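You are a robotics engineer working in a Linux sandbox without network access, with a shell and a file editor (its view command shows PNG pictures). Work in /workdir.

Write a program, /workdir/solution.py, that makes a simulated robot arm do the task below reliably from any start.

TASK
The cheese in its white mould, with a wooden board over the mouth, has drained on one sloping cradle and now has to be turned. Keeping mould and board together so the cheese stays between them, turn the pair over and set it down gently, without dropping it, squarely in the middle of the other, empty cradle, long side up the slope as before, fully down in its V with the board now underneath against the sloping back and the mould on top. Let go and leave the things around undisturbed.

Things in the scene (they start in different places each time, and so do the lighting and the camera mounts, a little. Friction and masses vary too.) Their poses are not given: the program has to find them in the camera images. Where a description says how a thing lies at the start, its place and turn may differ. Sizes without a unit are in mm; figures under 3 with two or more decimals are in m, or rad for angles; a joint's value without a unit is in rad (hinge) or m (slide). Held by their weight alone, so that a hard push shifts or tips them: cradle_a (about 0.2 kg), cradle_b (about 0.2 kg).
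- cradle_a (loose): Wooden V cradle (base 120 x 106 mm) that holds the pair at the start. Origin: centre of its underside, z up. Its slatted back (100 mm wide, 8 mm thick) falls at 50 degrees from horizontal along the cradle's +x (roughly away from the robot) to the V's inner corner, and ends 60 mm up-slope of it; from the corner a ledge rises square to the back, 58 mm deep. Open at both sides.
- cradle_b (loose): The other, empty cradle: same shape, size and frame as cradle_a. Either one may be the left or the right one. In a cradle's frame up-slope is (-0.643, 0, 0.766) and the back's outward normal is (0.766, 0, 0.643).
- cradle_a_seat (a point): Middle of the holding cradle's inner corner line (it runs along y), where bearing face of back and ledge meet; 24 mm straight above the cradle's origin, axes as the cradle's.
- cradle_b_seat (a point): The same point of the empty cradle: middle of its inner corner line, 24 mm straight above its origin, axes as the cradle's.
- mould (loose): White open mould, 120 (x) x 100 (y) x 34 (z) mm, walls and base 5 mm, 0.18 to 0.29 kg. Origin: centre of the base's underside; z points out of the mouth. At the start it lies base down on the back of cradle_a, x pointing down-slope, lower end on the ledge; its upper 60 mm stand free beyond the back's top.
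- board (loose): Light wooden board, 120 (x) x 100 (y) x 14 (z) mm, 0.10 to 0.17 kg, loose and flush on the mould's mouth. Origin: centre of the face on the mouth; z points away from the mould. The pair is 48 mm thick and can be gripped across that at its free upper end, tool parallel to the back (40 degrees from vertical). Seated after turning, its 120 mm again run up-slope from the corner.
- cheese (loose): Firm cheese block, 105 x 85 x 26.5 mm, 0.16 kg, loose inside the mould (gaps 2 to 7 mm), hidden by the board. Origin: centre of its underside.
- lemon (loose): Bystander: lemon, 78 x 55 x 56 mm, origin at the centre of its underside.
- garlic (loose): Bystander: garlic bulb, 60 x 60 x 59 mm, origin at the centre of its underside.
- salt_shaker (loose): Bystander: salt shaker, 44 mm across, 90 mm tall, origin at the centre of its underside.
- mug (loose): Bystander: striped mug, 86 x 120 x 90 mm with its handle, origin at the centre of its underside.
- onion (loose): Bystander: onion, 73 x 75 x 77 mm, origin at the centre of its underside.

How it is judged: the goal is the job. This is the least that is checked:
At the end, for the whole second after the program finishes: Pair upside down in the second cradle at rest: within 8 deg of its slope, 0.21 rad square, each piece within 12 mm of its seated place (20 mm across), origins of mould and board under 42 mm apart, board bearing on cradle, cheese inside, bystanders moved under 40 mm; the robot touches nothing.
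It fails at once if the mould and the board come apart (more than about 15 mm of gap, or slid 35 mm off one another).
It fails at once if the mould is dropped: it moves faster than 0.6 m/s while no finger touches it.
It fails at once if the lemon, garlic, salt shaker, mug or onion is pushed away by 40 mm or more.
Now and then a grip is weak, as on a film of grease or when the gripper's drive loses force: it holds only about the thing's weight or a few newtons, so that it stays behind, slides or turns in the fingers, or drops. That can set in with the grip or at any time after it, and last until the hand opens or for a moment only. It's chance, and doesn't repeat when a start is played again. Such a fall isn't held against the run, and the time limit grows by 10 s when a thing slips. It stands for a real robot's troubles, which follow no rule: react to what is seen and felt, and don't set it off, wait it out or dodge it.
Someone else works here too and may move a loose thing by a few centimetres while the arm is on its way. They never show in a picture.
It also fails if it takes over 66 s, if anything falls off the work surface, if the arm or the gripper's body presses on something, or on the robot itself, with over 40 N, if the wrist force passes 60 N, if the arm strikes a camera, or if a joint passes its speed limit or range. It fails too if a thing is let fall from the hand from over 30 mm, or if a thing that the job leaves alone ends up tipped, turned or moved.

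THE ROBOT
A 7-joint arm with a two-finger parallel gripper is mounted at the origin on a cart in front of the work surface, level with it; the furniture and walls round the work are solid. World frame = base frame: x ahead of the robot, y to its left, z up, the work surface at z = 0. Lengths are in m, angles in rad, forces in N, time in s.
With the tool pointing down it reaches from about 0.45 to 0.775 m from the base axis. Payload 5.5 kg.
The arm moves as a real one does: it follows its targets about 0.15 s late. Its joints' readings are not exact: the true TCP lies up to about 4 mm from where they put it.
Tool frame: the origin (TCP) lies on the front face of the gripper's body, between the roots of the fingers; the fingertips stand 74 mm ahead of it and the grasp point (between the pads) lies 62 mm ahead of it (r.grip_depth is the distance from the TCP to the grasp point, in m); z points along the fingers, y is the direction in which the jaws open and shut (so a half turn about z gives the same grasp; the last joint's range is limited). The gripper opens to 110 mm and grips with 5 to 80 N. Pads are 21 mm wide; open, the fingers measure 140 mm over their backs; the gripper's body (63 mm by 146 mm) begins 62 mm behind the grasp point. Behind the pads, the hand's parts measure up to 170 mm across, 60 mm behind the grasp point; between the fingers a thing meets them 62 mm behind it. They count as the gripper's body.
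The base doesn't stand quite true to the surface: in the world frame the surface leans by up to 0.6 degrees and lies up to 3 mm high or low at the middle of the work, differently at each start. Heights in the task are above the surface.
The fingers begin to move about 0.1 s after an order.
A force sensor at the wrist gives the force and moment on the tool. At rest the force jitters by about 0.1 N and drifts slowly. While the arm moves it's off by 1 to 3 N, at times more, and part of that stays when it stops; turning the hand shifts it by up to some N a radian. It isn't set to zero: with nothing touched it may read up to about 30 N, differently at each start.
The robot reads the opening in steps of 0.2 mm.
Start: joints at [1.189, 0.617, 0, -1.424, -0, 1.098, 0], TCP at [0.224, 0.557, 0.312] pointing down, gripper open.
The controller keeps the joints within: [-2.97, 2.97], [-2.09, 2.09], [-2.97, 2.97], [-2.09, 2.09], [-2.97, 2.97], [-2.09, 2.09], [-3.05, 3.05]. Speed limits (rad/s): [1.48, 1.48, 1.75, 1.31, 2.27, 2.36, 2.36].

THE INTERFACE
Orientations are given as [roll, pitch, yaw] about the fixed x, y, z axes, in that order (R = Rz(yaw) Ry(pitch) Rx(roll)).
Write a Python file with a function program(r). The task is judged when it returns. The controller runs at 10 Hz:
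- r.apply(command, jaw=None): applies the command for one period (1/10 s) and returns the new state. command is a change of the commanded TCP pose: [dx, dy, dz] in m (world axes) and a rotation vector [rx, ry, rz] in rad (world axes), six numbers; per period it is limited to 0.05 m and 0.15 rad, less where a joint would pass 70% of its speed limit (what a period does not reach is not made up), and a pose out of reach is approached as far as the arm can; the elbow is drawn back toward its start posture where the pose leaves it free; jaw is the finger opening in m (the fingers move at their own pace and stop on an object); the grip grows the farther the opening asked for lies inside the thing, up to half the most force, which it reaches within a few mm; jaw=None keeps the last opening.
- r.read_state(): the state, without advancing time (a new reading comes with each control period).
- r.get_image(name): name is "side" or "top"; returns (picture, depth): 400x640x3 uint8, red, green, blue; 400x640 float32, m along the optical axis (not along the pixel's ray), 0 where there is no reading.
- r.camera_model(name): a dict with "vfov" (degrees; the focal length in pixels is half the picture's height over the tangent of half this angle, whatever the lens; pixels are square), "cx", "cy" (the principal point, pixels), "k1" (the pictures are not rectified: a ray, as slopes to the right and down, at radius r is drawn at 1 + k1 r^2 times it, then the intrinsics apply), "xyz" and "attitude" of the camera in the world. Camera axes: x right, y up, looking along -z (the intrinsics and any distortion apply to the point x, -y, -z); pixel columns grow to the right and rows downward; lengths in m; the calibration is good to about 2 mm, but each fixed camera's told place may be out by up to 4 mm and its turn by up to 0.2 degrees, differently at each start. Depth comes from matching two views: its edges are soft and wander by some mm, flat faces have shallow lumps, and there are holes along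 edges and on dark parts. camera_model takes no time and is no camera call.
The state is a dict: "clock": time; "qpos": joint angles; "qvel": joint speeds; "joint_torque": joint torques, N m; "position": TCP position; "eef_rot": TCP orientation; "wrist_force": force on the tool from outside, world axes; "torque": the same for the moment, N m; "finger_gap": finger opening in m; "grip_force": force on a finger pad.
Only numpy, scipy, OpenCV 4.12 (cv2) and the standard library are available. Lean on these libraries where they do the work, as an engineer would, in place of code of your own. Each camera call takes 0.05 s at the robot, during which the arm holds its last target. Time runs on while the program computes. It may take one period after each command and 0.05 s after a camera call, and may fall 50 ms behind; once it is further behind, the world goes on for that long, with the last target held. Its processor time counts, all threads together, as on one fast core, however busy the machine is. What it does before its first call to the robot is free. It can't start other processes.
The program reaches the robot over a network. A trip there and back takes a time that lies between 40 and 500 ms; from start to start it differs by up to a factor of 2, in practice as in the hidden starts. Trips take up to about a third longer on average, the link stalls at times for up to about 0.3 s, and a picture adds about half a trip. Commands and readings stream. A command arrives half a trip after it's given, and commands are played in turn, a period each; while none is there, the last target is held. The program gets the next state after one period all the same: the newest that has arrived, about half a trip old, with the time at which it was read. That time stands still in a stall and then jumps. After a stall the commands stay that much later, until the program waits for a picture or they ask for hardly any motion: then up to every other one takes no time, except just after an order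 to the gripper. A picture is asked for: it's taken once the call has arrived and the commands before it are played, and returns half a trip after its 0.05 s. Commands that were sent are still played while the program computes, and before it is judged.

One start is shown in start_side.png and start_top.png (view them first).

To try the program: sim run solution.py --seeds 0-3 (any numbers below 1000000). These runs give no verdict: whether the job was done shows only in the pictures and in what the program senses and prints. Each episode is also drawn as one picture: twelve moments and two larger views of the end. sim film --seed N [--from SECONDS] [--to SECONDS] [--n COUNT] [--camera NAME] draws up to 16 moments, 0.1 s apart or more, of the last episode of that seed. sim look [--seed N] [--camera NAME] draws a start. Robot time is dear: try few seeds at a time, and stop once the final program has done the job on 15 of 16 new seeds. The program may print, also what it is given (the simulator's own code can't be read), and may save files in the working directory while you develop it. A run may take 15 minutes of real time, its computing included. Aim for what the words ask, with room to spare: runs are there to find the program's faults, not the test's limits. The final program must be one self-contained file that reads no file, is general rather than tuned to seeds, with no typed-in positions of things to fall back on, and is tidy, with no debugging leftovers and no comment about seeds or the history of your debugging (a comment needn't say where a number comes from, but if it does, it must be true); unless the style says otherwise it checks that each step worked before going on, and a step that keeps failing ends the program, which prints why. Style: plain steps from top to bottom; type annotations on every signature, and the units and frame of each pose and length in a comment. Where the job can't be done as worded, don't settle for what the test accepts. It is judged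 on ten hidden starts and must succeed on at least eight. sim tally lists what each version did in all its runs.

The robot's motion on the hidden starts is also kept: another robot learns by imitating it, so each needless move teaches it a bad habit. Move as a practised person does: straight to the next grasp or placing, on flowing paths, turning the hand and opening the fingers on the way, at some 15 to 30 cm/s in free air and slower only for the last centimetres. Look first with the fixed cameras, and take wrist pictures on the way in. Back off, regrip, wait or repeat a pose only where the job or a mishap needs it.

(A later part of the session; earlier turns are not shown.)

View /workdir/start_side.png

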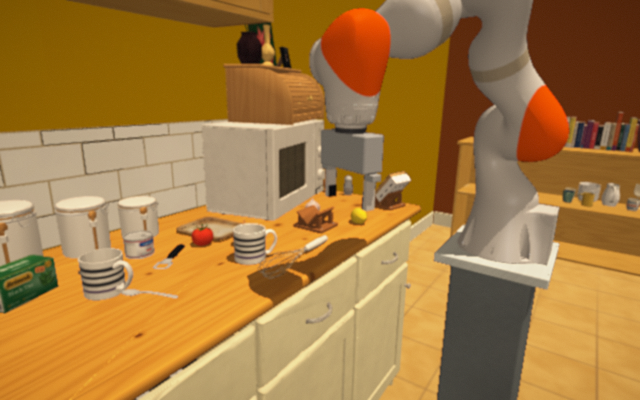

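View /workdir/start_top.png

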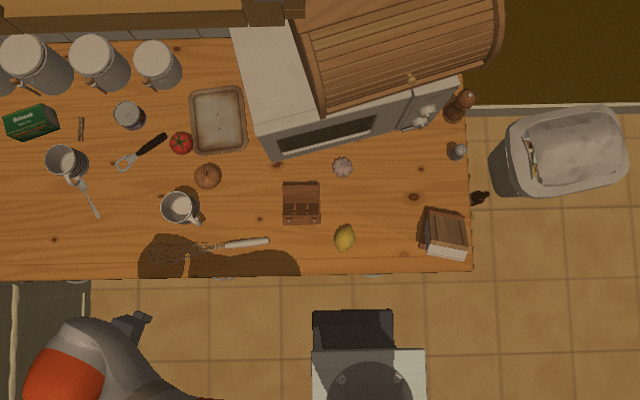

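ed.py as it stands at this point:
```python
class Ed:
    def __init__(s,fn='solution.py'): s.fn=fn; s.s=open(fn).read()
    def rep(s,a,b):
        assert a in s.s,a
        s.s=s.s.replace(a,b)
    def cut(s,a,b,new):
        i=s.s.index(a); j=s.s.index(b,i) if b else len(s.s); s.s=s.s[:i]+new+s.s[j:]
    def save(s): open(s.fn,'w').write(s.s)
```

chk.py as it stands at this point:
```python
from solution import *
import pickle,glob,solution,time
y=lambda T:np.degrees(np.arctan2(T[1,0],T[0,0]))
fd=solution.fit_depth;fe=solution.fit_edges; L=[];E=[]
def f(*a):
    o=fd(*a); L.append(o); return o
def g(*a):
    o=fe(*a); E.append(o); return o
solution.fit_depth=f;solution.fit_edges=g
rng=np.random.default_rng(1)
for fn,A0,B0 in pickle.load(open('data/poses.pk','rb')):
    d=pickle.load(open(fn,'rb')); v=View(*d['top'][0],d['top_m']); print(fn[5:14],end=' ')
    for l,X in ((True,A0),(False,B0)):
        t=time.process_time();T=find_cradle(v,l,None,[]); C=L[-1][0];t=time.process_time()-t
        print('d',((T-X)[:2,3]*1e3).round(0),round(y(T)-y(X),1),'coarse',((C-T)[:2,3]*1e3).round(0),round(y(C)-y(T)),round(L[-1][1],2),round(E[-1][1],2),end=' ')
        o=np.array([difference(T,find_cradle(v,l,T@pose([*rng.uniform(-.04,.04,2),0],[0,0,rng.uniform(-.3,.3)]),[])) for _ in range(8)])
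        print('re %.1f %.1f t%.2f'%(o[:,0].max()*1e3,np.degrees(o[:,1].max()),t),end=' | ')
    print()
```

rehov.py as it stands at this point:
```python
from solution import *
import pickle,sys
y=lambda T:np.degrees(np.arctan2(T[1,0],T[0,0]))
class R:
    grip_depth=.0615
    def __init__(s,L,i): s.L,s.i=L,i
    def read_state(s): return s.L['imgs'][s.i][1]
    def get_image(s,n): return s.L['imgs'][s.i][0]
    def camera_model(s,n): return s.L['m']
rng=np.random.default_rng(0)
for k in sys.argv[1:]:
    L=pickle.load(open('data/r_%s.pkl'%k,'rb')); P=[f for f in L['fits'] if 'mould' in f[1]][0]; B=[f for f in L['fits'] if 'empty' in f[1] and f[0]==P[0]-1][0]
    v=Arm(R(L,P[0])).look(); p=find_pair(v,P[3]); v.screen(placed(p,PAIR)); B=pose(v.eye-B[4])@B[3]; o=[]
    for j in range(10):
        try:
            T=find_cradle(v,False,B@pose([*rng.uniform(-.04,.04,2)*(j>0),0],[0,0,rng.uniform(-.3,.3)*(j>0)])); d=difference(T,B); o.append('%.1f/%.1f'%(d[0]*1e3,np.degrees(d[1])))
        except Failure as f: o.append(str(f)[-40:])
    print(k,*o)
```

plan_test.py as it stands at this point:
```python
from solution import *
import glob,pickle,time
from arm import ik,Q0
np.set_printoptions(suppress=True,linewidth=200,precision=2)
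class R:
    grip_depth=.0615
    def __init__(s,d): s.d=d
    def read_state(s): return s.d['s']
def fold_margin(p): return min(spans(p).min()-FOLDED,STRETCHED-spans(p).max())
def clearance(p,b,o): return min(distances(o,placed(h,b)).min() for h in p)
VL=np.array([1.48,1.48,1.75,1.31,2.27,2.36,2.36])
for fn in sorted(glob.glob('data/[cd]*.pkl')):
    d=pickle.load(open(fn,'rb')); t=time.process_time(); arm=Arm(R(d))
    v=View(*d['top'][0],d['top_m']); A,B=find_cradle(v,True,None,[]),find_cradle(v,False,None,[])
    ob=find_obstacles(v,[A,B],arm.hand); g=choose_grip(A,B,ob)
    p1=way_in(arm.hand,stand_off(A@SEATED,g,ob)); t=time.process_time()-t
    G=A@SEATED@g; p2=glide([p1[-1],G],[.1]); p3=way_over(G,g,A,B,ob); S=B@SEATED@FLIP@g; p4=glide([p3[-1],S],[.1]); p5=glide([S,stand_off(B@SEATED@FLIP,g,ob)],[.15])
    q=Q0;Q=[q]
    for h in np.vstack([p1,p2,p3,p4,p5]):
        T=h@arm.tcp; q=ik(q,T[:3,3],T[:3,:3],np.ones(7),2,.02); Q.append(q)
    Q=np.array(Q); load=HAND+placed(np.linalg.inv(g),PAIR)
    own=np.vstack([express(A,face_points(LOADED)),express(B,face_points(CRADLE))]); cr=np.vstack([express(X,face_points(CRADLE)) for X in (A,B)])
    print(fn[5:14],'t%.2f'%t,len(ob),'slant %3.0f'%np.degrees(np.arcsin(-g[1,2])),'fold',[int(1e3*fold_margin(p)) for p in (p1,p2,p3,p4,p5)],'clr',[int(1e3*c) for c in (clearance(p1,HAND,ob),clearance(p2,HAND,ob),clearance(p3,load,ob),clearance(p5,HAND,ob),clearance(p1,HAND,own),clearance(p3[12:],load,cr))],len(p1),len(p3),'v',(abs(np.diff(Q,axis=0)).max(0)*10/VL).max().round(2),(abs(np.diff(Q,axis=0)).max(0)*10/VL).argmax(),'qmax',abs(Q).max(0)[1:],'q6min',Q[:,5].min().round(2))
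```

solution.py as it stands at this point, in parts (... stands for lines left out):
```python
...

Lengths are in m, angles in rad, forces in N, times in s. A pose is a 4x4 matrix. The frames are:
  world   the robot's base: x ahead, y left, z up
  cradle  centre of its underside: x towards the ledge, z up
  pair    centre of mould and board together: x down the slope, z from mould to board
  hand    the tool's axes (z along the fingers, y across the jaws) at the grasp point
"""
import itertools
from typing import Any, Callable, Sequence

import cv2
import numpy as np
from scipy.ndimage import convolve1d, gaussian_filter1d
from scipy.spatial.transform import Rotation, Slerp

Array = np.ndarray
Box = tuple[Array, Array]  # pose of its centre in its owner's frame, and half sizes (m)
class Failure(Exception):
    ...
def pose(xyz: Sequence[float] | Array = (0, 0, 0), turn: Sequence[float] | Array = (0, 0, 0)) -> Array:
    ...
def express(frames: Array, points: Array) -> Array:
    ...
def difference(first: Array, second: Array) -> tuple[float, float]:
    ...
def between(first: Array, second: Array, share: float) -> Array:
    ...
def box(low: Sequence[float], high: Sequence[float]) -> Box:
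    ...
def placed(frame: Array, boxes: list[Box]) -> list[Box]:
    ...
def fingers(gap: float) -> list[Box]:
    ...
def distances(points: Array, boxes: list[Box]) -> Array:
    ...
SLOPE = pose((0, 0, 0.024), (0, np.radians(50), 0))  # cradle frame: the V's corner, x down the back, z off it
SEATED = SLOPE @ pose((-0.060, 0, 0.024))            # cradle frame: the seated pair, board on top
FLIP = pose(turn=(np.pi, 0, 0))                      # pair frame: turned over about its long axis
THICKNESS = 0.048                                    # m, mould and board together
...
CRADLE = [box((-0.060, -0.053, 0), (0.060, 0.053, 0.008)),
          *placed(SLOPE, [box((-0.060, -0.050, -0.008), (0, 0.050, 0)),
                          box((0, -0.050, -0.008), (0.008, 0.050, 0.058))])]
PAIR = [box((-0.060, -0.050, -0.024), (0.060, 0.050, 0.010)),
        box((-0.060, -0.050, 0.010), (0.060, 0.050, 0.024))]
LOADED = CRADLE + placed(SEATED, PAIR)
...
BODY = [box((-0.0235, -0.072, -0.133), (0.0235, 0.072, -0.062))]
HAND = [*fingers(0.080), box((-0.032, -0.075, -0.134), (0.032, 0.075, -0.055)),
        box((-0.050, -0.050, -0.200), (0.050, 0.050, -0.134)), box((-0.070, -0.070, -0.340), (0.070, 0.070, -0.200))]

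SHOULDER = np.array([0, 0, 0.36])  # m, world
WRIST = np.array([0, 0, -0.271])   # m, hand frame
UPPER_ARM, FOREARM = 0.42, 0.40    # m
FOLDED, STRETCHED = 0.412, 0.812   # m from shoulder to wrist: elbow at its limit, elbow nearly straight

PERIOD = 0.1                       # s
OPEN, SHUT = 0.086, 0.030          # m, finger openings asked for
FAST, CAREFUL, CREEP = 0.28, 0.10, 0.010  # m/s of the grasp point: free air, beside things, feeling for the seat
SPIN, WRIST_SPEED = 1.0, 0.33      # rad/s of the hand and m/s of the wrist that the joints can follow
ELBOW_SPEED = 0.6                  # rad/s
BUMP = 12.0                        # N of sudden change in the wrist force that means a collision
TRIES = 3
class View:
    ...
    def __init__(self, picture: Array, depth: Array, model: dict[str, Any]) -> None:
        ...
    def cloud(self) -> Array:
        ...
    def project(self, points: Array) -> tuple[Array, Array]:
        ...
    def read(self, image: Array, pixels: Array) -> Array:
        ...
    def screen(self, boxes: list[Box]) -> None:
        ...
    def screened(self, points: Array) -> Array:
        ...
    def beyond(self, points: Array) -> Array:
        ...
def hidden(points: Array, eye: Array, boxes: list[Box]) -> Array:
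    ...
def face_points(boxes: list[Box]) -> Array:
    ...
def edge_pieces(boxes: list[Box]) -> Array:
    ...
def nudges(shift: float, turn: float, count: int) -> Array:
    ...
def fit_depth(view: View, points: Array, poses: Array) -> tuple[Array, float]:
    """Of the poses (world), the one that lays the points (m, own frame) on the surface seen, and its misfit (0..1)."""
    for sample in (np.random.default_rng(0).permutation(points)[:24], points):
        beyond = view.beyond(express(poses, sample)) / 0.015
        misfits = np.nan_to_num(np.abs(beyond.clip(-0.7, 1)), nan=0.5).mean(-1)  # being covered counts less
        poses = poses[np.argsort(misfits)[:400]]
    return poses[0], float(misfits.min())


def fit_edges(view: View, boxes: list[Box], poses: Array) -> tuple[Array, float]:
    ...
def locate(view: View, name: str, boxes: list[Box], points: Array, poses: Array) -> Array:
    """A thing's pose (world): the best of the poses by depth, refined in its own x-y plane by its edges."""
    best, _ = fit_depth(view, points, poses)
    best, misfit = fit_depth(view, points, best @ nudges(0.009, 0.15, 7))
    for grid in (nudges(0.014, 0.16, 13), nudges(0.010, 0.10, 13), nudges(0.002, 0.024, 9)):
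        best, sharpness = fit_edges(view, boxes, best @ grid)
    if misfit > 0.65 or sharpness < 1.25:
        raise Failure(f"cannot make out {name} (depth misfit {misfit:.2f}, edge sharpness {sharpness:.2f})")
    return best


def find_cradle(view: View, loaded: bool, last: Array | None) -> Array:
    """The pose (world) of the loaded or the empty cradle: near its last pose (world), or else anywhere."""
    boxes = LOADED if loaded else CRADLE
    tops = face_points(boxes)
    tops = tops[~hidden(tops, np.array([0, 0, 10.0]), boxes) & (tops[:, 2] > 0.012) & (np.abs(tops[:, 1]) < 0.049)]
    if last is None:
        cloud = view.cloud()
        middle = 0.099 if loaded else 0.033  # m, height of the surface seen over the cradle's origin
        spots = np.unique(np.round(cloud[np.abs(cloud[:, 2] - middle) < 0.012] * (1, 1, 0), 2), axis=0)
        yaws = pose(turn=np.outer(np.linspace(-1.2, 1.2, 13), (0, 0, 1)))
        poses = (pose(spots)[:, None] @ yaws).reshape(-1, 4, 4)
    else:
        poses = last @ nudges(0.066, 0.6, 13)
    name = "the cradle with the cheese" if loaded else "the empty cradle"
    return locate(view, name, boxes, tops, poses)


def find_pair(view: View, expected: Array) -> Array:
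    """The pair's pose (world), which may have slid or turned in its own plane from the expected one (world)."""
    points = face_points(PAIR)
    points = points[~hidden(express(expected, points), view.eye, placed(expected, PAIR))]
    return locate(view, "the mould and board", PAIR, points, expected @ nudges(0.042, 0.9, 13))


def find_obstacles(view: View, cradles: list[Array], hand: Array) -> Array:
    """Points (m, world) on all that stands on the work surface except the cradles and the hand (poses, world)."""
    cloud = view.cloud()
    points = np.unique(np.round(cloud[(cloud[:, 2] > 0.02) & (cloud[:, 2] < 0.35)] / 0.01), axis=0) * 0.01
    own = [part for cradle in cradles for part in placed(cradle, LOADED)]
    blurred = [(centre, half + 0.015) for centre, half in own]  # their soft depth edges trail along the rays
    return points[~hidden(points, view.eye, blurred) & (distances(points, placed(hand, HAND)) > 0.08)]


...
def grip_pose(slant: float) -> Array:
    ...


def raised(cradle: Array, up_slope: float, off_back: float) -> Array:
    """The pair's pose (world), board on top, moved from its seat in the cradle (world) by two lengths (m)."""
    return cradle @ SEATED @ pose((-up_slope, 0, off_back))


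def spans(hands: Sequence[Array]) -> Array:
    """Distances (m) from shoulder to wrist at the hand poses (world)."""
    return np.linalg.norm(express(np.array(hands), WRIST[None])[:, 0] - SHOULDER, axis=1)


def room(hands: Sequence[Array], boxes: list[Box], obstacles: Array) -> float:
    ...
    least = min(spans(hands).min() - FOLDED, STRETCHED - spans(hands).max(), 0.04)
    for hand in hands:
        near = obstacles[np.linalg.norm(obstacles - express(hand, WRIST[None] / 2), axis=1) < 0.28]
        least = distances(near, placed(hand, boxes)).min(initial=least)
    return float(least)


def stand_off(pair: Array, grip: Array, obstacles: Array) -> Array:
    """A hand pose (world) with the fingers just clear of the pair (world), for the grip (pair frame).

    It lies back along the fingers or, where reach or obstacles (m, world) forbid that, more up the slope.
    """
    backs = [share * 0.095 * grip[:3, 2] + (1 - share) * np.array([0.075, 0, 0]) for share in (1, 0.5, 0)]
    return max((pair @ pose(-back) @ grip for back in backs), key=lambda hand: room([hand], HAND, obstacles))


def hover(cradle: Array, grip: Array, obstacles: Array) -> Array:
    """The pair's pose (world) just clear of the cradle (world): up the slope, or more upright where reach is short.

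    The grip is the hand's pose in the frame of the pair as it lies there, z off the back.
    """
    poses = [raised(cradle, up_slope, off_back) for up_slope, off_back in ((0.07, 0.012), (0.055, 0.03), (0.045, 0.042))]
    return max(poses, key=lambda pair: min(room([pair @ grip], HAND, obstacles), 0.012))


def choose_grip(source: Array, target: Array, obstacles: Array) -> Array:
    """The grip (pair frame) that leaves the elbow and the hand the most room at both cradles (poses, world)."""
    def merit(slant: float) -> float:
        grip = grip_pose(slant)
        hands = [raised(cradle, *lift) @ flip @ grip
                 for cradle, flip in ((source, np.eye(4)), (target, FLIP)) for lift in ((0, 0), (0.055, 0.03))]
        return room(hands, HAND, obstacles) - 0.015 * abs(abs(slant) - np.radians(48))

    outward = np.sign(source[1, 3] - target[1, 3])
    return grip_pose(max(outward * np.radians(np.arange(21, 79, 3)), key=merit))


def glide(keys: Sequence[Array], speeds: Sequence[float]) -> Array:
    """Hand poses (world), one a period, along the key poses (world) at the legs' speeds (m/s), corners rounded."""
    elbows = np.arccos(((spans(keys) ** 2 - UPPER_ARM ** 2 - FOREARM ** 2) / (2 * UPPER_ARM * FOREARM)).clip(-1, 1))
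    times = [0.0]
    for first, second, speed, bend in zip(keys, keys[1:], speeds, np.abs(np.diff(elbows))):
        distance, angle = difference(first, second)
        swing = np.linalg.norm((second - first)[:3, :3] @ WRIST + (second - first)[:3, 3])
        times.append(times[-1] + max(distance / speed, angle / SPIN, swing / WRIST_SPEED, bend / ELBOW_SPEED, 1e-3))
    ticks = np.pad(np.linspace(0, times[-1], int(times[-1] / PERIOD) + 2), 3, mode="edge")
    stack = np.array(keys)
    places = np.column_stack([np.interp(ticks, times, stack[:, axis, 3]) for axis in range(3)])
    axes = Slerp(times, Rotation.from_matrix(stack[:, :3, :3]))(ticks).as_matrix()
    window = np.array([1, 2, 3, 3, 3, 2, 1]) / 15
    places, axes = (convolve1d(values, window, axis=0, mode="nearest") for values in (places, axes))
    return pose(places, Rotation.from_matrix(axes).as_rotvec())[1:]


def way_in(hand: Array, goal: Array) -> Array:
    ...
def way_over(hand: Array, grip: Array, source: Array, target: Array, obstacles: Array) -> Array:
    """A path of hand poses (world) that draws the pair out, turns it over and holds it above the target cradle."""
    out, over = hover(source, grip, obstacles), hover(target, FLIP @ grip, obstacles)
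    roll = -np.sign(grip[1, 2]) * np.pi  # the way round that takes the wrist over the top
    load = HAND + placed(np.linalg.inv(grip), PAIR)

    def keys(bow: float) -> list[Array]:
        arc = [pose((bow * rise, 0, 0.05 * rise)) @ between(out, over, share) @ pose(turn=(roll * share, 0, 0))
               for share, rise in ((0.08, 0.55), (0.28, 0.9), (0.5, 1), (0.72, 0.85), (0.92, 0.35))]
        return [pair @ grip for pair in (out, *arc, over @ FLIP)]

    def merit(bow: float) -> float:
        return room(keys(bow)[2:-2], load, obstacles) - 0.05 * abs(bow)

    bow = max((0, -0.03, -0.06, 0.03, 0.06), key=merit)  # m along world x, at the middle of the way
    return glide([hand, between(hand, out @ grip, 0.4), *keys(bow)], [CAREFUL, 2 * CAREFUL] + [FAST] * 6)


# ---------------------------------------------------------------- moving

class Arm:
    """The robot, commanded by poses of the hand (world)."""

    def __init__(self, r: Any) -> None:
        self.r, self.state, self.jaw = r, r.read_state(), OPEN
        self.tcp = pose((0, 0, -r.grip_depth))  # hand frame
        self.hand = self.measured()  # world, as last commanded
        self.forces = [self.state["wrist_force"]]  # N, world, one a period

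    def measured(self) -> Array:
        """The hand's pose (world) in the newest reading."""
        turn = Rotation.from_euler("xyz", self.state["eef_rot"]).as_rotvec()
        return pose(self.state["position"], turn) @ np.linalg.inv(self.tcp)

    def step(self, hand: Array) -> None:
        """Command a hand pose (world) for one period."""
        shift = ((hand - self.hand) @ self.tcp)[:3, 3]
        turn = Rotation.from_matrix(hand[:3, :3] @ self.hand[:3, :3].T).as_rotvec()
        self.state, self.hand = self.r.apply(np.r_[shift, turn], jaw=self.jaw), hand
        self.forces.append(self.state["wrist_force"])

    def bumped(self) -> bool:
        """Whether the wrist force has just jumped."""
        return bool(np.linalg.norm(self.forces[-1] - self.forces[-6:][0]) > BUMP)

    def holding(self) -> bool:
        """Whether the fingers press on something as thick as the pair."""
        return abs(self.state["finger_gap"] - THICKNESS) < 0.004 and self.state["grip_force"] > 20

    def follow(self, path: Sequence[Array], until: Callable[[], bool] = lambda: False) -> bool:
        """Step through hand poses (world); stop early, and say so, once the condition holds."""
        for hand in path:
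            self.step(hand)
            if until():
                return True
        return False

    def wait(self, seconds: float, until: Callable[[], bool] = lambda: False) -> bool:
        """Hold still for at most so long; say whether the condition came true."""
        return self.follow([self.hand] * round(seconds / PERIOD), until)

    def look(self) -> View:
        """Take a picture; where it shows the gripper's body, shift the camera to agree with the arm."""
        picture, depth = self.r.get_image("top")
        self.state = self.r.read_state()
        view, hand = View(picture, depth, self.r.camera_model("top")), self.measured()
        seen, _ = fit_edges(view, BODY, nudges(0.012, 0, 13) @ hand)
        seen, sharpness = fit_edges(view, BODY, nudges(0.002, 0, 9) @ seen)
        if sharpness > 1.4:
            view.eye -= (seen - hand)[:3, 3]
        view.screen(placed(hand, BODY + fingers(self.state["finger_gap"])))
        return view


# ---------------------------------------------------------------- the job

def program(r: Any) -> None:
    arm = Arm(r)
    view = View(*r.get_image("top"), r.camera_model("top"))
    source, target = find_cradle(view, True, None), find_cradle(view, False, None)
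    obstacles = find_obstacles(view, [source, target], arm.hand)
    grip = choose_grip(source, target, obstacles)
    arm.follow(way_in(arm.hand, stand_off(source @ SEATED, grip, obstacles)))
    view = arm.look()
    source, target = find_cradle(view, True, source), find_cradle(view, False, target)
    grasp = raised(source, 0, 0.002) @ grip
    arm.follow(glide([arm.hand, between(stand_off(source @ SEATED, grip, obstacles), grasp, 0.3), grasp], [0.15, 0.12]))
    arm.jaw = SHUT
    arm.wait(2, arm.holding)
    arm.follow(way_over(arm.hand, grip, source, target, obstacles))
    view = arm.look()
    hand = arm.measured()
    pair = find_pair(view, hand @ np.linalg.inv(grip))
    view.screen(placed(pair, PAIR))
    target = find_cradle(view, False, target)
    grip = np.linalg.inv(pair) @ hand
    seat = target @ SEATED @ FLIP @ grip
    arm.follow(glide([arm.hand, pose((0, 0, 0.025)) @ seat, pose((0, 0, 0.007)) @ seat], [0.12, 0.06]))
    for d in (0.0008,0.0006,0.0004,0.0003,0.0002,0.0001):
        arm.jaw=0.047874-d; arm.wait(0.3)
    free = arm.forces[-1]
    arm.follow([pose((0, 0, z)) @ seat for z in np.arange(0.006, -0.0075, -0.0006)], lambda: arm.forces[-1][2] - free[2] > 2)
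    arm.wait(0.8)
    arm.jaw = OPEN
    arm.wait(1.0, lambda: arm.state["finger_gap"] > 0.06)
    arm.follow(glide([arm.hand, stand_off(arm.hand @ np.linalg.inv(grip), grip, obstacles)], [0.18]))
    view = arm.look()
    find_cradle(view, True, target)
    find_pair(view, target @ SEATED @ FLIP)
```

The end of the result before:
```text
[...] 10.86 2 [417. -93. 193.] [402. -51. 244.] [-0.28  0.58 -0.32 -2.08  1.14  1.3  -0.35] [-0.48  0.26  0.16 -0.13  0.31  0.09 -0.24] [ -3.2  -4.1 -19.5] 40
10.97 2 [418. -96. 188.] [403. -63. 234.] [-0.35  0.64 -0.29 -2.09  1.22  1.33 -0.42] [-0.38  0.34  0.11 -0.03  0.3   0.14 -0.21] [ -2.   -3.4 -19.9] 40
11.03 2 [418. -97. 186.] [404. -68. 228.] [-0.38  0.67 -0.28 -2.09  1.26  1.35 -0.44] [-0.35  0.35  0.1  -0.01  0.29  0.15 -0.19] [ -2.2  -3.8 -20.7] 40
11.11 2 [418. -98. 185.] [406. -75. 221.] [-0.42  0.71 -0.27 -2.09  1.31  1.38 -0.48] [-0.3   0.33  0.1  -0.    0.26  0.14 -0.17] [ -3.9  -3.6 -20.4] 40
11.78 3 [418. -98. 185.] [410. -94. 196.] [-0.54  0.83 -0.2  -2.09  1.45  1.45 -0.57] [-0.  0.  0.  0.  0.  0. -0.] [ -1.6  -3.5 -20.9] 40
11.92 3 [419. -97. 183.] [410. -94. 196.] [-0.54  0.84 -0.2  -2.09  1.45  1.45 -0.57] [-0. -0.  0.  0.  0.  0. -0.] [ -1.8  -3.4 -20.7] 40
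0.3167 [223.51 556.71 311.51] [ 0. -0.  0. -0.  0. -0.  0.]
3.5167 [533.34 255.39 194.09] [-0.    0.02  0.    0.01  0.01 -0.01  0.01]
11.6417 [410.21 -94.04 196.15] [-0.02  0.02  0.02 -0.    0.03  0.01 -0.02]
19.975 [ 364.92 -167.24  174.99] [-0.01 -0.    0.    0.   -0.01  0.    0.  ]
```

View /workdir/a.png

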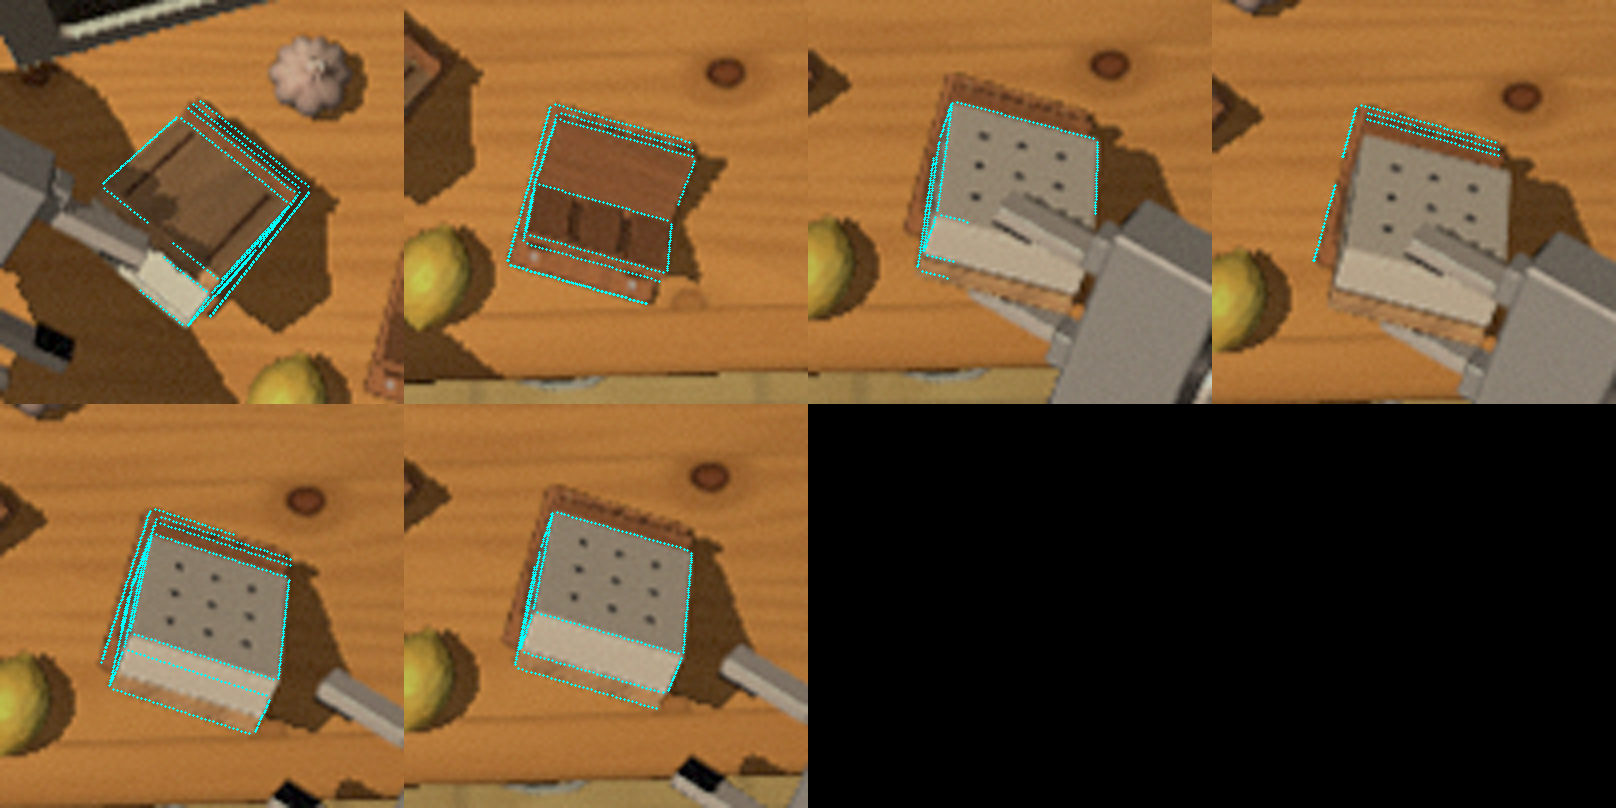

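```bash
cd /workdir; python3 - <<'E'
from ed import Ed
e=Ed()
e.cut("        beyond = view.beyond(express(poses, sample))","        poses = poses[np.argsort","""        beyond = view.beyond(express(poses, sample)) / 0.025
        misfits = np.nan_to_num(np.abs(beyond.clip(-0.85, 1)), nan=0.65).mean(-1)  # unseen: between a hit and a miss
""")
e.rep("last @ nudges(0.066, 0.6, 13)","last @ nudges(0.066, 0.36, 13)")
e.rep("misfit > 0.65 or sharpness < 1.25","misfit > 0.66 or sharpness < 1.35")
e.rep("import itertools\n","import itertools\nfrom dataclasses import dataclass\n")
e.cut("PERIOD =","\n\n# ---","""WRIST_LIMIT = 2.09                 # rad between forearm and tool

PERIOD = 0.1                       # s
OPEN, SHUT = 0.086, 0.030          # m, finger openings asked for
EASED = THICKNESS - 0.0003         # m, an opening that grips with about 10 N: the pair can give in the fingers
FAST, NEAR, CREEP = 0.28, 0.12, 0.012  # m/s of the grasp point: in free air, beside things, feeling for the seat
SPIN, ELBOW_SPEED = 1.0, 0.6       # rad/s of the hand and of the elbow that the joints can follow
WRIST_SPEED = 0.33                 # m/s, likewise
TOUCH, BUMP = 3.0, 30.0            # N of change in the wrist force: the pair bears on the cradle; a collision
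TRIES = 3
""")
e.rep("FOLDED, STRETCHED = 0.412, 0.812   # m from shoulder to wrist: elbow at its limit, elbow nearly straight\n\n","FOLDED, STRETCHED = 0.412, 0.812   # m from shoulder to wrist: elbow at its limit, elbow nearly straight\n")
e.rep("def find_obstacles",'''def mould_on_top(view: View, pair: Array) -> bool:
    """Whether, on the upper end face of the turned pair (pose, world), the top strip is the whiter one."""
    strips = np.array([[(-0.060, y, z) for y in np.linspace(-0.04, 0.04, 17)] for z in (-0.015, 0.017)])  # m, pair frame
    top, bottom = np.median(view.read(view.tones, view.project(express(pair, strips))[0])[..., 1], axis=1)
    return bool(top > bottom)


def find_obstacles''')
e.cut("def spans(","def stand_off",'''def posture(hands: Sequence[Array]) -> tuple[Array, Array, Array]:
    """Shoulder-to-wrist distances (m), and bends (rad) of the raised elbow and the wrist, at hand poses (world)."""
    hands = np.array(hands)
    wrists = express(hands, WRIST[None])[:, 0] - SHOULDER
    spans = np.linalg.norm(wrists, axis=1)
    elbows = np.arccos(((spans ** 2 - UPPER_ARM ** 2 - FOREARM ** 2) / (2 * UPPER_ARM * FOREARM)).clip(-1, 1))
    pitch = np.arcsin(wrists[:, 2] / spans) - np.arctan2(UPPER_ARM * np.sin(elbows), FOREARM + UPPER_ARM * np.cos(elbows))
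    heading = np.arctan2(wrists[:, 1], wrists[:, 0])
    forearms = np.c_[np.cos(pitch) * np.cos(heading), np.cos(pitch) * np.sin(heading), np.sin(pitch)]
    return spans, elbows, np.arccos((forearms * hands[:, :3, 2]).sum(1).clip(-1, 1))


def room(hands: Sequence[Array], boxes: list[Box], obstacles: Array) -> float:
    """The least margin (m) at the hand poses (world): of reach, and from boxes (hand frame) to obstacles (m, world)."""
    spans, _, wrists = posture(hands)
    wrist_margin = 0.15 * (WRIST_LIMIT + 0.1 - wrists.max())  # as a length; a swing of the elbow gains about 0.1 rad
    least = min(spans.min() - FOLDED, STRETCHED - spans.max(), wrist_margin, 0.04)
    for hand in hands:
        near = obstacles[np.linalg.norm(obstacles - express(hand, WRIST[None] / 2), axis=1) < 0.28]
        least = distances(near, placed(hand, boxes)).min(initial=least)
    return float(least)


''')
e.cut("def hover(","def choose_grip",'''def hover(cradle: Array, grip: Array, obstacles: Array) -> Array:
    """The pair's pose (world) just clear of the cradle (world), up the slope so that the camera sees the ledge.

    Where reach is short it lies more upright and towards the wrist. The grip is the hand's pose in the
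    frame of the pair as it would lie there with the board on top.
    """
    lifts = ((0.070, 0.012, 0), (0.065, 0.018, 0.025), (0.055, 0.030, 0.040), (0.055, 0.030, 0))  # m: up, off, aside
    poses = [raised(cradle, up, off) @ pose((0, -np.sign(grip[1, 2]) * aside, 0)) for up, off, aside in lifts]
    return max(poses, key=lambda pair: min(room([pair @ grip], HAND, obstacles), 0.012))


''')
e.cut("    elbows = np.arccos(((spans(keys)","        distance, angle","""    _, elbows, wrists = posture(keys)
    bends = np.abs(np.diff(elbows)) + 6 * np.abs(np.diff(wrists.clip(WRIST_LIMIT - 0.1)))  # at its limit the elbow swings
    times = [0.0]
    for first, second, speed, bend in zip(keys, keys[1:], speeds, bends):
""")
e.rep("    out, over = hover(source, grip, obstacles), hover(target, FLIP @ grip, obstacles)\n","    out, over = hover(source, grip, obstacles), hover(target, FLIP @ grip, obstacles)\n")
e.rep("[CAREFUL, 2 * CAREFUL] + [FAST] * 6","[NEAR] + [FAST] * 7")
e.rep("# ---------------------------------------------------------------- moving",'''def reachable_seat(target: Array, grip: Array, obstacles: Array) -> tuple[Array, float]:
    """The hand's pose (world) that seats the pair, held by the grip (pair frame), in the target cradle (world).

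    Also the angle (rad) by which the pair must pivot between the pads to get there: none, unless it has
    turned in the fingers or the cradle has been moved so far that the arm cannot hold it square.
    """
    square = target @ SEATED @ FLIP @ grip
    for pivot in sorted(np.radians(np.arange(-27, 28, 3)), key=abs):
        hand = square @ pose(turn=(0, pivot, 0))
        if room([hand, pose((0, 0, 0.025)) @ hand], HAND, obstacles) > 0.001:
            return hand, float(abs(pivot))
    raise Failure("the arm cannot bring the pair, as it now holds it, into the empty cradle")


# ---------------------------------------------------------------- moving''')
e.cut("class Arm:","",'''class Arm:
    """The robot, commanded by poses of the hand (world)."""

    def __init__(self, r: Any) -> None:
        self.r, self.state, self.jaw = r, r.read_state(), OPEN
        self.tcp = pose((0, 0, -r.grip_depth))  # hand frame
        self.hand = self.measured()  # world, as last commanded
        self.camera_shift = np.zeros(3)  # m, world: what makes the top camera agree with the arm

    def measured(self) -> Array:
        """The hand's pose (world) in the newest reading."""
        turn = Rotation.from_euler("xyz", self.state["eef_rot"]).as_rotvec()
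        return pose(self.state["position"], turn) @ np.linalg.inv(self.tcp)

    def on_pair(self) -> bool:
        """Whether something as thick as the pair is between the fingers."""
        return abs(self.state["finger_gap"] - THICKNESS) < 0.005

    def gripping(self) -> bool:
        """Whether the fingers press firmly on the pair."""
        return self.on_pair() and self.state["grip_force"] > 25

    def move(self, path: Sequence[Array], until: Callable[[], bool] = lambda: False) -> bool:
        """Step through hand poses (world), one a period; stop early, and say so, once the condition holds."""
        forces = [self.state["wrist_force"]]  # N, world
        for hand in path:
            shift = ((hand - self.hand) @ self.tcp)[:3, 3]
            turn = Rotation.from_matrix(hand[:3, :3] @ self.hand[:3, :3].T).as_rotvec()
            self.state, self.hand = self.r.apply(np.r_[shift, turn], jaw=self.jaw), hand
            forces = forces[-4:] + [self.state["wrist_force"]]
            if until():
                return True
            if np.any(shift) and np.linalg.norm(forces[-1] - forces[0]) > BUMP:
                raise Failure("the hand ran into something")
        return False

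    def set_jaw(self, opening: float, until: Callable[[], bool]) -> bool:
        """Ask for an opening (m) and hold still until the condition holds, 1.2 s at most; say whether it did."""
        self.jaw = opening
        return self.move([self.hand] * 12, until)

    def let_go(self) -> None:
        """Open the fingers."""
        if not self.set_jaw(OPEN, lambda: self.state["finger_gap"] > THICKNESS + 0.001 and self.state["grip_force"] < 1):
            raise Failure("the fingers do not open")

    def catch_up(self) -> None:
        """At rest, go on from where the hand really is if the controller has dropped part of a move."""
        distance, angle = difference(self.hand, self.measured())
        if (distance > 0.0015 or angle > 0.01) and np.abs(self.state["qvel"]).max() < 0.08:
            self.hand = self.measured()

    def look(self) -> View:
        """Take a picture with the hand screened out; where it shows the gripper's body, align the camera to it."""
        picture, depth = self.r.get_image("top")
        self.state = self.r.read_state()
        self.catch_up()
        view, hand = View(picture, depth, self.r.camera_model("top")), self.measured()
        seen, _ = fit_edges(view, BODY, nudges(0.012, 0, 13) @ hand)
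        seen, sharpness = fit_edges(view, BODY, nudges(0.002, 0, 9) @ seen)
        if sharpness > 2:
            self.camera_shift = (hand - seen)[:3, 3]
        view.eye += self.camera_shift
        view.screen(placed(hand, BODY + fingers(self.state["finger_gap"])))
        return view


# ---------------------------------------------------------------- the job

@dataclass
class Scene:
    """What was last seen, and the grip chosen for it."""

    source: Array     # pose (world) of the cradle that holds the pair at the start
    target: Array     # pose (world) of the other cradle
    obstacles: Array  # points (m, world)
    grip: Array       # pose of the hand (pair frame)


def survey(arm: Arm) -> Scene:
    """Find both cradles and all that stands round them, and choose the grip."""
    view = arm.look()
    source, target = find_cradle(view, True, None), find_cradle(view, False, None)
    obstacles = find_obstacles(view, [source, target], arm.hand)
    return Scene(source, target, obstacles, choose_grip(source, target, obstacles))


def approach(arm: Arm, scene: Scene) -> Array:
    """Bring the open hand before the pair and look again, as things may have been moved; return its pose (world)."""
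    arm.jaw = OPEN
    arm.move(way_in(arm.hand, stand_off(scene.source @ SEATED, scene.grip, scene.obstacles)))
    view = arm.look()
    source, target = find_cradle(view, True, scene.source), find_cradle(view, False, scene.target)
    if max(difference(source, scene.source)[0], difference(target, scene.target)[0]) > 0.012:
        scene.grip = choose_grip(source, target, scene.obstacles)
    scene.source, scene.target = source, target
    return find_pair(view, source @ SEATED)


def grasp(arm: Arm, scene: Scene, pair: Array) -> None:
    """Slide the fingers over the pair (pose, world) and close them until they press firmly."""
    off_back = pose(0.002 * np.sign(pair[2, 2]) * pair[:3, 2])  # so that closing lifts the pair and spares the cradle
    goal = off_back @ pair @ scene.grip
    start = stand_off(pair, scene.grip, scene.obstacles)
    arm.move(glide([arm.hand, start, between(start, goal, 0.7), goal], [NEAR, 0.2, NEAR]))
    for _ in range(TRIES):
        if arm.set_jaw(SHUT, arm.gripping):
            arm.catch_up()
            return
        arm.let_go()
    raise Failure("the fingers get no firm grip on mould and board")


def turn_over(arm: Arm, scene: Scene) -> bool:
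    """Carry the pair over to the target cradle, turning it; say whether it got there or is to be fetched again."""
    path = way_over(arm.hand, scene.grip, scene.source, scene.target, scene.obstacles)
    lost = arm.move(path, lambda: not arm.on_pair())
    return not lost or difference(arm.measured(), scene.target)[0] < difference(arm.measured(), scene.source)[0]


def set_down(arm: Arm, scene: Scene) -> None:
    """See how the pair lies in the hand and where the cradle is now, then lower the pair until it bears."""
    shift_before = arm.camera_shift
    view = arm.look()
    pair = find_pair(view, arm.measured() @ np.linalg.inv(scene.grip))
    scene.grip = np.linalg.inv(pair) @ arm.measured()

    # The earlier, unhindered view of the cradle is the better one, unless the cradle has been moved since.
    view.screen(placed(pair, PAIR))
    scene.target = pose(arm.camera_shift - shift_before) @ scene.target
    target = find_cradle(view, False, scene.target)
    distance, angle = difference(target, scene.target)
    if distance > 0.004 or angle > 0.06:
        scene.target = target

    # Come down squarely into the V, and feel for it over the last millimetres with an eased grip.
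    seat, pivot = reachable_seat(scene.target, scene.grip, scene.obstacles)
    height = 0.007 + 0.045 * pivot  # m above the seat at which the pair may first touch
    path = glide([arm.hand, pose((0, 0, height + 0.022)) @ seat, pose((0, 0, height)) @ seat], [0.16, 0.07])
    arm.move(path[:-3])
    arm.jaw = EASED
    arm.move(path[-3:])
    unloaded = arm.state["wrist_force"][2]
    heights = np.arange(height, -0.008, -CREEP * PERIOD)[1:]
    arm.move(pose(np.outer(heights, (0, 0, 1))) @ seat,
             lambda: arm.state["wrist_force"][2] - unloaded > TOUCH and (arm.hand - seat)[2, 3] < 0.005)


def release(arm: Arm, scene: Scene) -> Array:
    """Let go, draw the hand back and look; return the pair's pose (world)."""
    arm.let_go()
    turned = scene.target @ SEATED @ FLIP
    arm.move(glide([arm.hand, stand_off(turned, np.linalg.inv(turned) @ arm.hand, scene.obstacles)], [0.2]))
    view = arm.look()
    pair = find_pair(view, turned)
    if not mould_on_top(view, pair):
        raise Failure("the mould does not lie on top of the board in the second cradle")
    return pair


def turn_cheese(arm: Arm) -> None:
    """The job from start to end."""
    scene = survey(arm)

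    for _ in range(TRIES):
        grasp(arm, scene, approach(arm, scene))
        if turn_over(arm, scene):
            break
        print("The pair slipped out of the fingers; fetching it again.")
    else:
        raise Failure("the pair keeps slipping out of the fingers")

    for _ in range(TRIES):
        if arm.on_pair():
            set_down(arm, scene)
        pair = release(arm, scene)
        distance, angle = difference(pair, scene.target @ SEATED @ FLIP)
        if distance < 0.008 and angle < 0.09:
            print(f"Turned and seated, {1000 * distance:.1f} mm and {np.degrees(angle):.1f} degrees from true.")
            return
        print("The pair does not sit squarely; seating it again.")
        scene.grip = choose_grip(scene.source, scene.target, scene.obstacles)
        grasp(arm, scene, pair)
        arm.move(glide([arm.hand, hover(scene.target, FLIP @ scene.grip, scene.obstacles) @ FLIP @ scene.grip], [NEAR]))
    raise Failure("the pair will not sit squarely in the second cradle")


def program(r: Any) -> None:
    """Turn the cheese, or print why not."""
    try:
        turn_cheese(Arm(r))
    except Failure as why:
        print(f"Stopped: {why}.")
''')
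e.save()
e=Ed('plan_test.py'); e.rep(",None,[])",",None)"); e.rep("def fold_margin","spans=lambda p:posture(p)[0]\ndef fold_margin"); e.rep("'q6min',Q[:,5].min().round(2)","'q6',posture(p1)[2].max().round(2),posture(p3)[2].max().round(2)"); e.save()
E
sed -i 's/,None,\[\])/,None)/; s/3)\]),\[\]))/3)])))/' chk.py
export OMP_NUM_THREADS=1 OPENBLAS_NUM_THREADS=1; python3 chk.py | cut -c1-170; python3 plan_test.py;  python3 rehov.py 457779 444288 428330
```

```text
c0_432336 d [-0.  0.] 0.3 coarse [-3. -3.] 0 0.21 2.27 re 0.4 0.3 t0.17 | d [-1.  0.] 0.4 coarse [-3. -4.] -4 0.32 2.13 re 0.4 0.5 t0.09 | 
c1_457779 d [-1. -0.] 0.5 coarse [0. 2.] -2 0.24 1.9 re 0.8 1.4 t0.18 | d [1. 1.] -0.9 coarse [-3. -2.] -4 0.3 1.93 re 0.4 0.7 t0.13 | 
c2_444288 d [-1.  0.] -0.5 coarse [-0.  1.] 0 0.25 2.49 re 0.5 0.5 t0.15 | d [-1.  0.] 0.2 coarse [ 1. -3.] 2 0.29 1.93 re 0.7 0.6 t0.13 | 
c3_428330 d [-0.  1.] -0.1 coarse [4. 5.] 10 0.26 2.21 re 0.6 0.5 t0.13 | d [-1. -0.] 0.3 coarse [ 0. -4.] 3 0.36 1.84 re 0.5 0.4 t0.09 | 
c4_422131 d [-0.  0.] -0.3 coarse [-1. -5.] -4 0.28 2.04 re 0.5 0.6 t0.12 | d [0. 1.] -0.3 coarse [-0.  1.] 1 0.29 2.39 re 0.4 0.3 t0.09 | 
c5_456214 d [-1. -0.] -0.6 coarse [-1.  5.] -2 0.28 2.39 re 0.5 0.3 t0.15 | d [-1.  1.] 0.5 coarse [0. 2.] -1 0.28 2.37 re 0.5 0.8 t0.09 | 
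d_404091. d [-2.  3.] -0.5 coarse [ 1. -1.] 3 0.27 2.11 re 0.5 0.2 t0.10 | d [-1.  1.] 0.1 coarse [ 2. -2.] 0 0.31 2.08 re 0.4 0.3 t0.08 | 
d_415520. d [-0.  0.] -0.5 coarse [-5.  3.] 4 0.25 2.19 re 0.8 0.5 t0.12 | d [-0.  0.] -0.1 coarse [-1.  1.] 0 0.3 2.15 re 0.6 0.7 t0.12 | 
d_417882. d [-0.  1.] 0.8 coarse [1. 2.] 1 0.29 1.9 re 0.6 0.3 t0.11 | d [-0.  1.] 0.7 coarse [-4. -3.] -2 0.32 1.89 re 0.6 0.3 t0.08 | 
d_418211. d [ 0. -1.] 0.2 coarse [0. 2.] -1 0.23 2.05 re 0.4 0.3 t0.13 | d [-0.  1.] 0.2 coarse [-2. -1.] -2 0.3 2.11 re 0.6 0.5 t0.11 | 
d_418500. d [-0.  0.] -0.1 coarse [ 1. -7.] 3 0.27 2.47 re 0.5 0.4 t0.08 | d [-1.  1.] -0.1 coarse [ 1. -5.] 1 0.29 1.7 re 0.6 0.3 t0.09 | 
d_421802. d [-1.  0.] 0.5 coarse [-1. -1.] 4 0.3 2.3 re 0.8 0.5 t0.17 | d [-1.  2.] 0.6 coarse [-0.  4.] 1 0.35 1.93 re 0.4 0.2 t0.09 | 
d_422955. d [-1. -1.] 0.6 coarse [2. 1.] -1 0.23 2.18 re 0.5 0.4 t0.12 | d [ 0. -0.] -0.6 coarse [-1. -2.] 3 0.28 2.15 re 0.4 0.6 t0.12 | 
d_424089. d [-0.  0.] -0.1 coarse [-2.  4.] 1 0.24 2.15 re 0.5 0.5 t0.15 | d [-0. -1.] 0.5 coarse [0. 0.] 3 0.29 1.63 re 0.5 0.6 t0.11 | 
d_425667. d [-1.  1.] 0.6 coarse [ 3. -6.] 6 0.28 2.24 re 0.4 0.5 t0.17 | d [-0. -0.] 0.0 coarse [-0.  2.] 2 0.32 2.17 re 0.5 0.5 t0.10 | 
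d_427678. d [-1. -1.] 0.5 coarse [-2.  5.] -3 0.21 2.11 re 0.9 0.4 t0.17 | d [ 1. -1.] -0.0 coarse [ 1. -2.] -5 0.28 2.41 re 0.4 0.5 t0.14 | 
d_440614. d [-0.  0.] -0.4 coarse [0. 0.] 2 0.34 2.37 re 0.3 0.3 t0.12 | d [ 1. -2.] -0.3 coarse [-4. -1.] -1 0.3 2.08 re 0.5 0.7 t0.09 | 
d_440623. d [-1.  1.] 0.5 coarse [1. 1.] 1 0.24 2.28 re 3.0 0.4 t0.10 | d [-0. -0.] -0.0 coarse [-4.  2.] 2 0.31 1.83 re 0.5 0.5 t0.12 | 
d_441639. d [-0.  1.] 0.2 coarse [0. 4.] -1 0.24 2.11 re 0.2 0.4 t0.15 | d [0. 1.] 0.2 coarse [ 1. -0.] 4 0.35 2.11 re 0.7 0.4 t0.10 | 
d_443475. d [-0. -3.] -0.2 coarse [-0.  3.] 2 0.21 2.03 re 0.6 0.4 t0.13 | d [1. 0.] 0.7 coarse [-5. -4.] -2 0.33 1.82 re 0.4 0.3 t0.09 | 
d_443965. d [-0.  1.] 0.2 coarse [ 1. -7.] -2 0.31 2.28 re 0.6 0.4 t0.11 | d [-1.  1.] 0.7 coarse [-1. -3.] 6 0.3 1.85 re 0.6 0.5 t0.15 | 
d_453740. d [-1. -1.] 0.6 coarse [-2. -1.] -3 0.25 2.13 re 0.4 0.6 t0.11 | d [1. 1.] -0.6 coarse [-1. -1.] 6 0.28 1.94 re 0.6 0.5 t0.10 | 
d_454935. d [-1. -1.] -0.7 coarse [2. 1.] 3 0.22 2.11 re 0.6 0.3 t0.11 | d [-0. -0.] 0.0 coarse [-2. -5.] 1 0.36 2.31 re 0.4 0.3 t0.13 | 
d_457154. d [-1.  1.] -0.2 coarse [0. 4.] 3 0.3 2.29 re 0.6 0.4 t0.13 | d [ 1. -1.] -0.3 coarse [1. 3.] -2 0.32 1.78 re 0.6 0.8 t0.13 | 
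c0_432336 t0.35 1946 slant -54 fold [36, 67, 37, 163, 171] clr [122, 129, 66, 44, 39, 18] 40 40 v 0.46 3 qmax [1.15 0.49 1.98 1.25 1.61 0.67] q6 1.4 1.45
c1_457779 t0.27 1986 slant -48 fold [35, 109, 75, 161, 182] clr [129, 179, 62, 56, 40, 18] 43 42 v 0.44 0 qmax [1.1  0.49 1.99 1.35 1.56 0.71] q6 1.32 1.37
c2_444288 t0.30 1918 slant  48 fold [118, 119, 160, 130, 115] clr [87, 85, 49, 45, 40, 18] 25 38 v 0.44 0 qmax [1.17 0.48 1.47 1.12 1.59 0.16] q6 1.69 1.53
c3_428330 t0.32 1899 slant  66 fold [41, 17, 9, 10, 24] clr [47, 12, 3, 82, 35, 23] 51 63 v 0.42 0 qmax [1.56 0.45 2.06 1.54 2.13 0.63] q6 2.2 2.16
c4_422131 t0.35 1925 slant -57 fold [29, 38, 29, 78, 71] clr [121, 144, 38, 32, 39, 18] 45 45 v 0.48 0 qmax [1.35 0.55 2.01 1.82 1.73 0.75] q6 1.19 1.77
c5_456214 t0.32 1969 slant  48 fold [190, 180, 49, 49, 84] clr [93, 62, 61, 154, 40, 18] 23 44 v 0.37 0 qmax [1.09 0.49 1.95 1.55 1.38 0.41] q6 1.39 1.26
d_404091. t0.30 1887 slant -48 fold [39, 158, 79, 79, 115] clr [128, 119, 50, 81, 40, 18] 43 43 v 0.43 3 qmax [1.04 0.53 1.98 1.32 1.55 0.68] q6 1.34 1.21
d_415520. t0.24 2046 slant -48 fold [43, 191, 109, 109, 146] clr [100, 59, 43, 57, 40, 18] 41 44 v 0.43 3 qmax [1.06 0.52 1.96 1.4  1.42 0.6 ] q6 1.24 1.2
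d_417882. t0.24 1902 slant -51 fold [30, 68, 33, 133, 107] clr [125, 180, 60, 48, 39, 18] 44 45 v 0.45 3 qmax [1.22 0.52 2.   1.44 1.57 0.74] q6 1.31 1.47
d_418211. t0.23 1970 slant -48 fold [41, 158, 125, 129, 90] clr [123, 111, 49, 51, 40, 18] 42 41 v 0.43 3 qmax [1.21 0.44 1.97 1.43 1.61 0.63] q6 1.24 1.58
d_418500. t0.19 1969 slant  60 fold [150, 115, 24, 24, 70] clr [133, 110, 50, 95, 39, 18] 21 44 v 0.4 0 qmax [1.08 0.49 2.02 1.49 1.56 0.51] q6 1.56 1.42
d_421802. t0.22 2068 slant  48 fold [76, 59, 59, 110, 145] clr [95, 55, 49, 168, 34, 18] 23 42 v 0.45 0 qmax [1.35 0.45 1.82 1.3  1.8  0.38] q6 1.87 1.83
d_422955. t0.23 1941 slant -54 fold [40, 177, 27, 27, 70] clr [107, 78, 49, 49, 39, 18] 43 45 v 0.42 0 qmax [1.11 0.54 2.01 1.33 1.54 0.66] q6 1.37 1.31
d_424089. t0.24 1919 slant  60 fold [78, 49, 25, 26, 54] clr [70, 32, 32, 60, 35, 21] 24 41 v 0.4 0 qmax [1.43 0.42 2.02 1.5  1.83 0.54] q6 1.93 1.9
d_425667. t0.25 2016 slant  48 fold [186, 185, 107, 107, 144] clr [78, 42, 43, 131, 40, 18] 21 43 v 0.39 0 qmax [1.09 0.47 1.77 1.41 1.38 0.3 ] q6 1.4 1.27
d_427678. t0.24 1962 slant -63 fold [40, 182, 24, 24, 70] clr [118, 101, 51, 105, 39, 18] 42 45 v 0.43 0 qmax [1.14 0.5  2.02 1.32 1.66 0.7 ] q6 1.49 1.44
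d_440614. t0.32 1959 slant  48 fold [178, 178, 151, 152, 188] clr [89, 60, 60, 107, 40, 18] 23 42 v 0.4 0 qmax [1.12 0.48 1.63 1.36 1.38 0.2 ] q6 1.46 1.33
d_440623. t0.24 1994 slant  48 fold [135, 119, 92, 103, 139] clr [117, 88, 67, 119, 40, 18] 23 41 v 0.41 0 qmax [1.03 0.51 1.82 1.31 1.45 0.36] q6 1.36 1.22
d_441639. t0.23 1919 slant -63 fold [34, 51, 33, 80, 80] clr [118, 90, 49, 13, 39, 18] 42 46 v 0.45 3 qmax [1.38 0.47 1.99 1.4  1.63 0.71] q6 1.4 1.62
d_443475. t0.27 1957 slant -48 fold [33, 57, 25, 25, 60] clr [125, 164, 64, 92, 40, 18] 43 47 v 0.45 0 qmax [1.03 0.65 2.02 1.6  1.42 0.67] q6 1.18 1.07
d_443965. t0.24 1914 slant  48 fold [154, 154, 105, 76, 48] clr [88, 60, 37, 14, 40, 18] 23 42 v 0.42 0 qmax [1.29 0.48 1.48 0.99 1.7  0.3 ] q6 1.46 1.56
d_453740. t0.32 2014 slant -54 fold [37, 63, 30, 130, 85] clr [121, 114, 66, 52, 39, 18] 40 40 v 0.46 3 qmax [1.26 0.46 2.   1.4  1.68 0.64] q6 1.32 1.65
d_454935. t0.32 1834 slant -48 fold [43, 182, 141, 142, 179] clr [125, 135, 89, 42, 40, 18] 42 42 v 0.43 3 qmax [1.09 0.48 1.96 1.19 1.62 0.65] q6 1.43 1.3
d_457154. t0.33 1913 slant  60 fold [121, 122, 22, 22, 66] clr [71, 39, 40, 119, 25, 18] 23 41 v 0.43 0 qmax [1.25 0.49 2.03 1.44 1.79 0.54] q6 1.88 1.77
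457779 0.6/1.3 0.9/0.7 1.0/1.0 1.0/1.1 1.1/1.4 1.1/1.0 0.8/0.3 1.1/1.0 1.1/1.0 0.9/1.1
444288 0.4/0.0 0.3/0.2 0.1/0.1 0.4/0.3 0.3/0.4 0.3/0.2 0.4/0.0 0.4/0.3 0.4/0.4 0.4/0.1
428330 38.3/3.4 31.0/0.3 18.9/0.3 19.2/0.3 18.9/0.2 20.2/12.6 30.8/0.4 30.3/0.3 30.4/0.1 31.2/0.8
```

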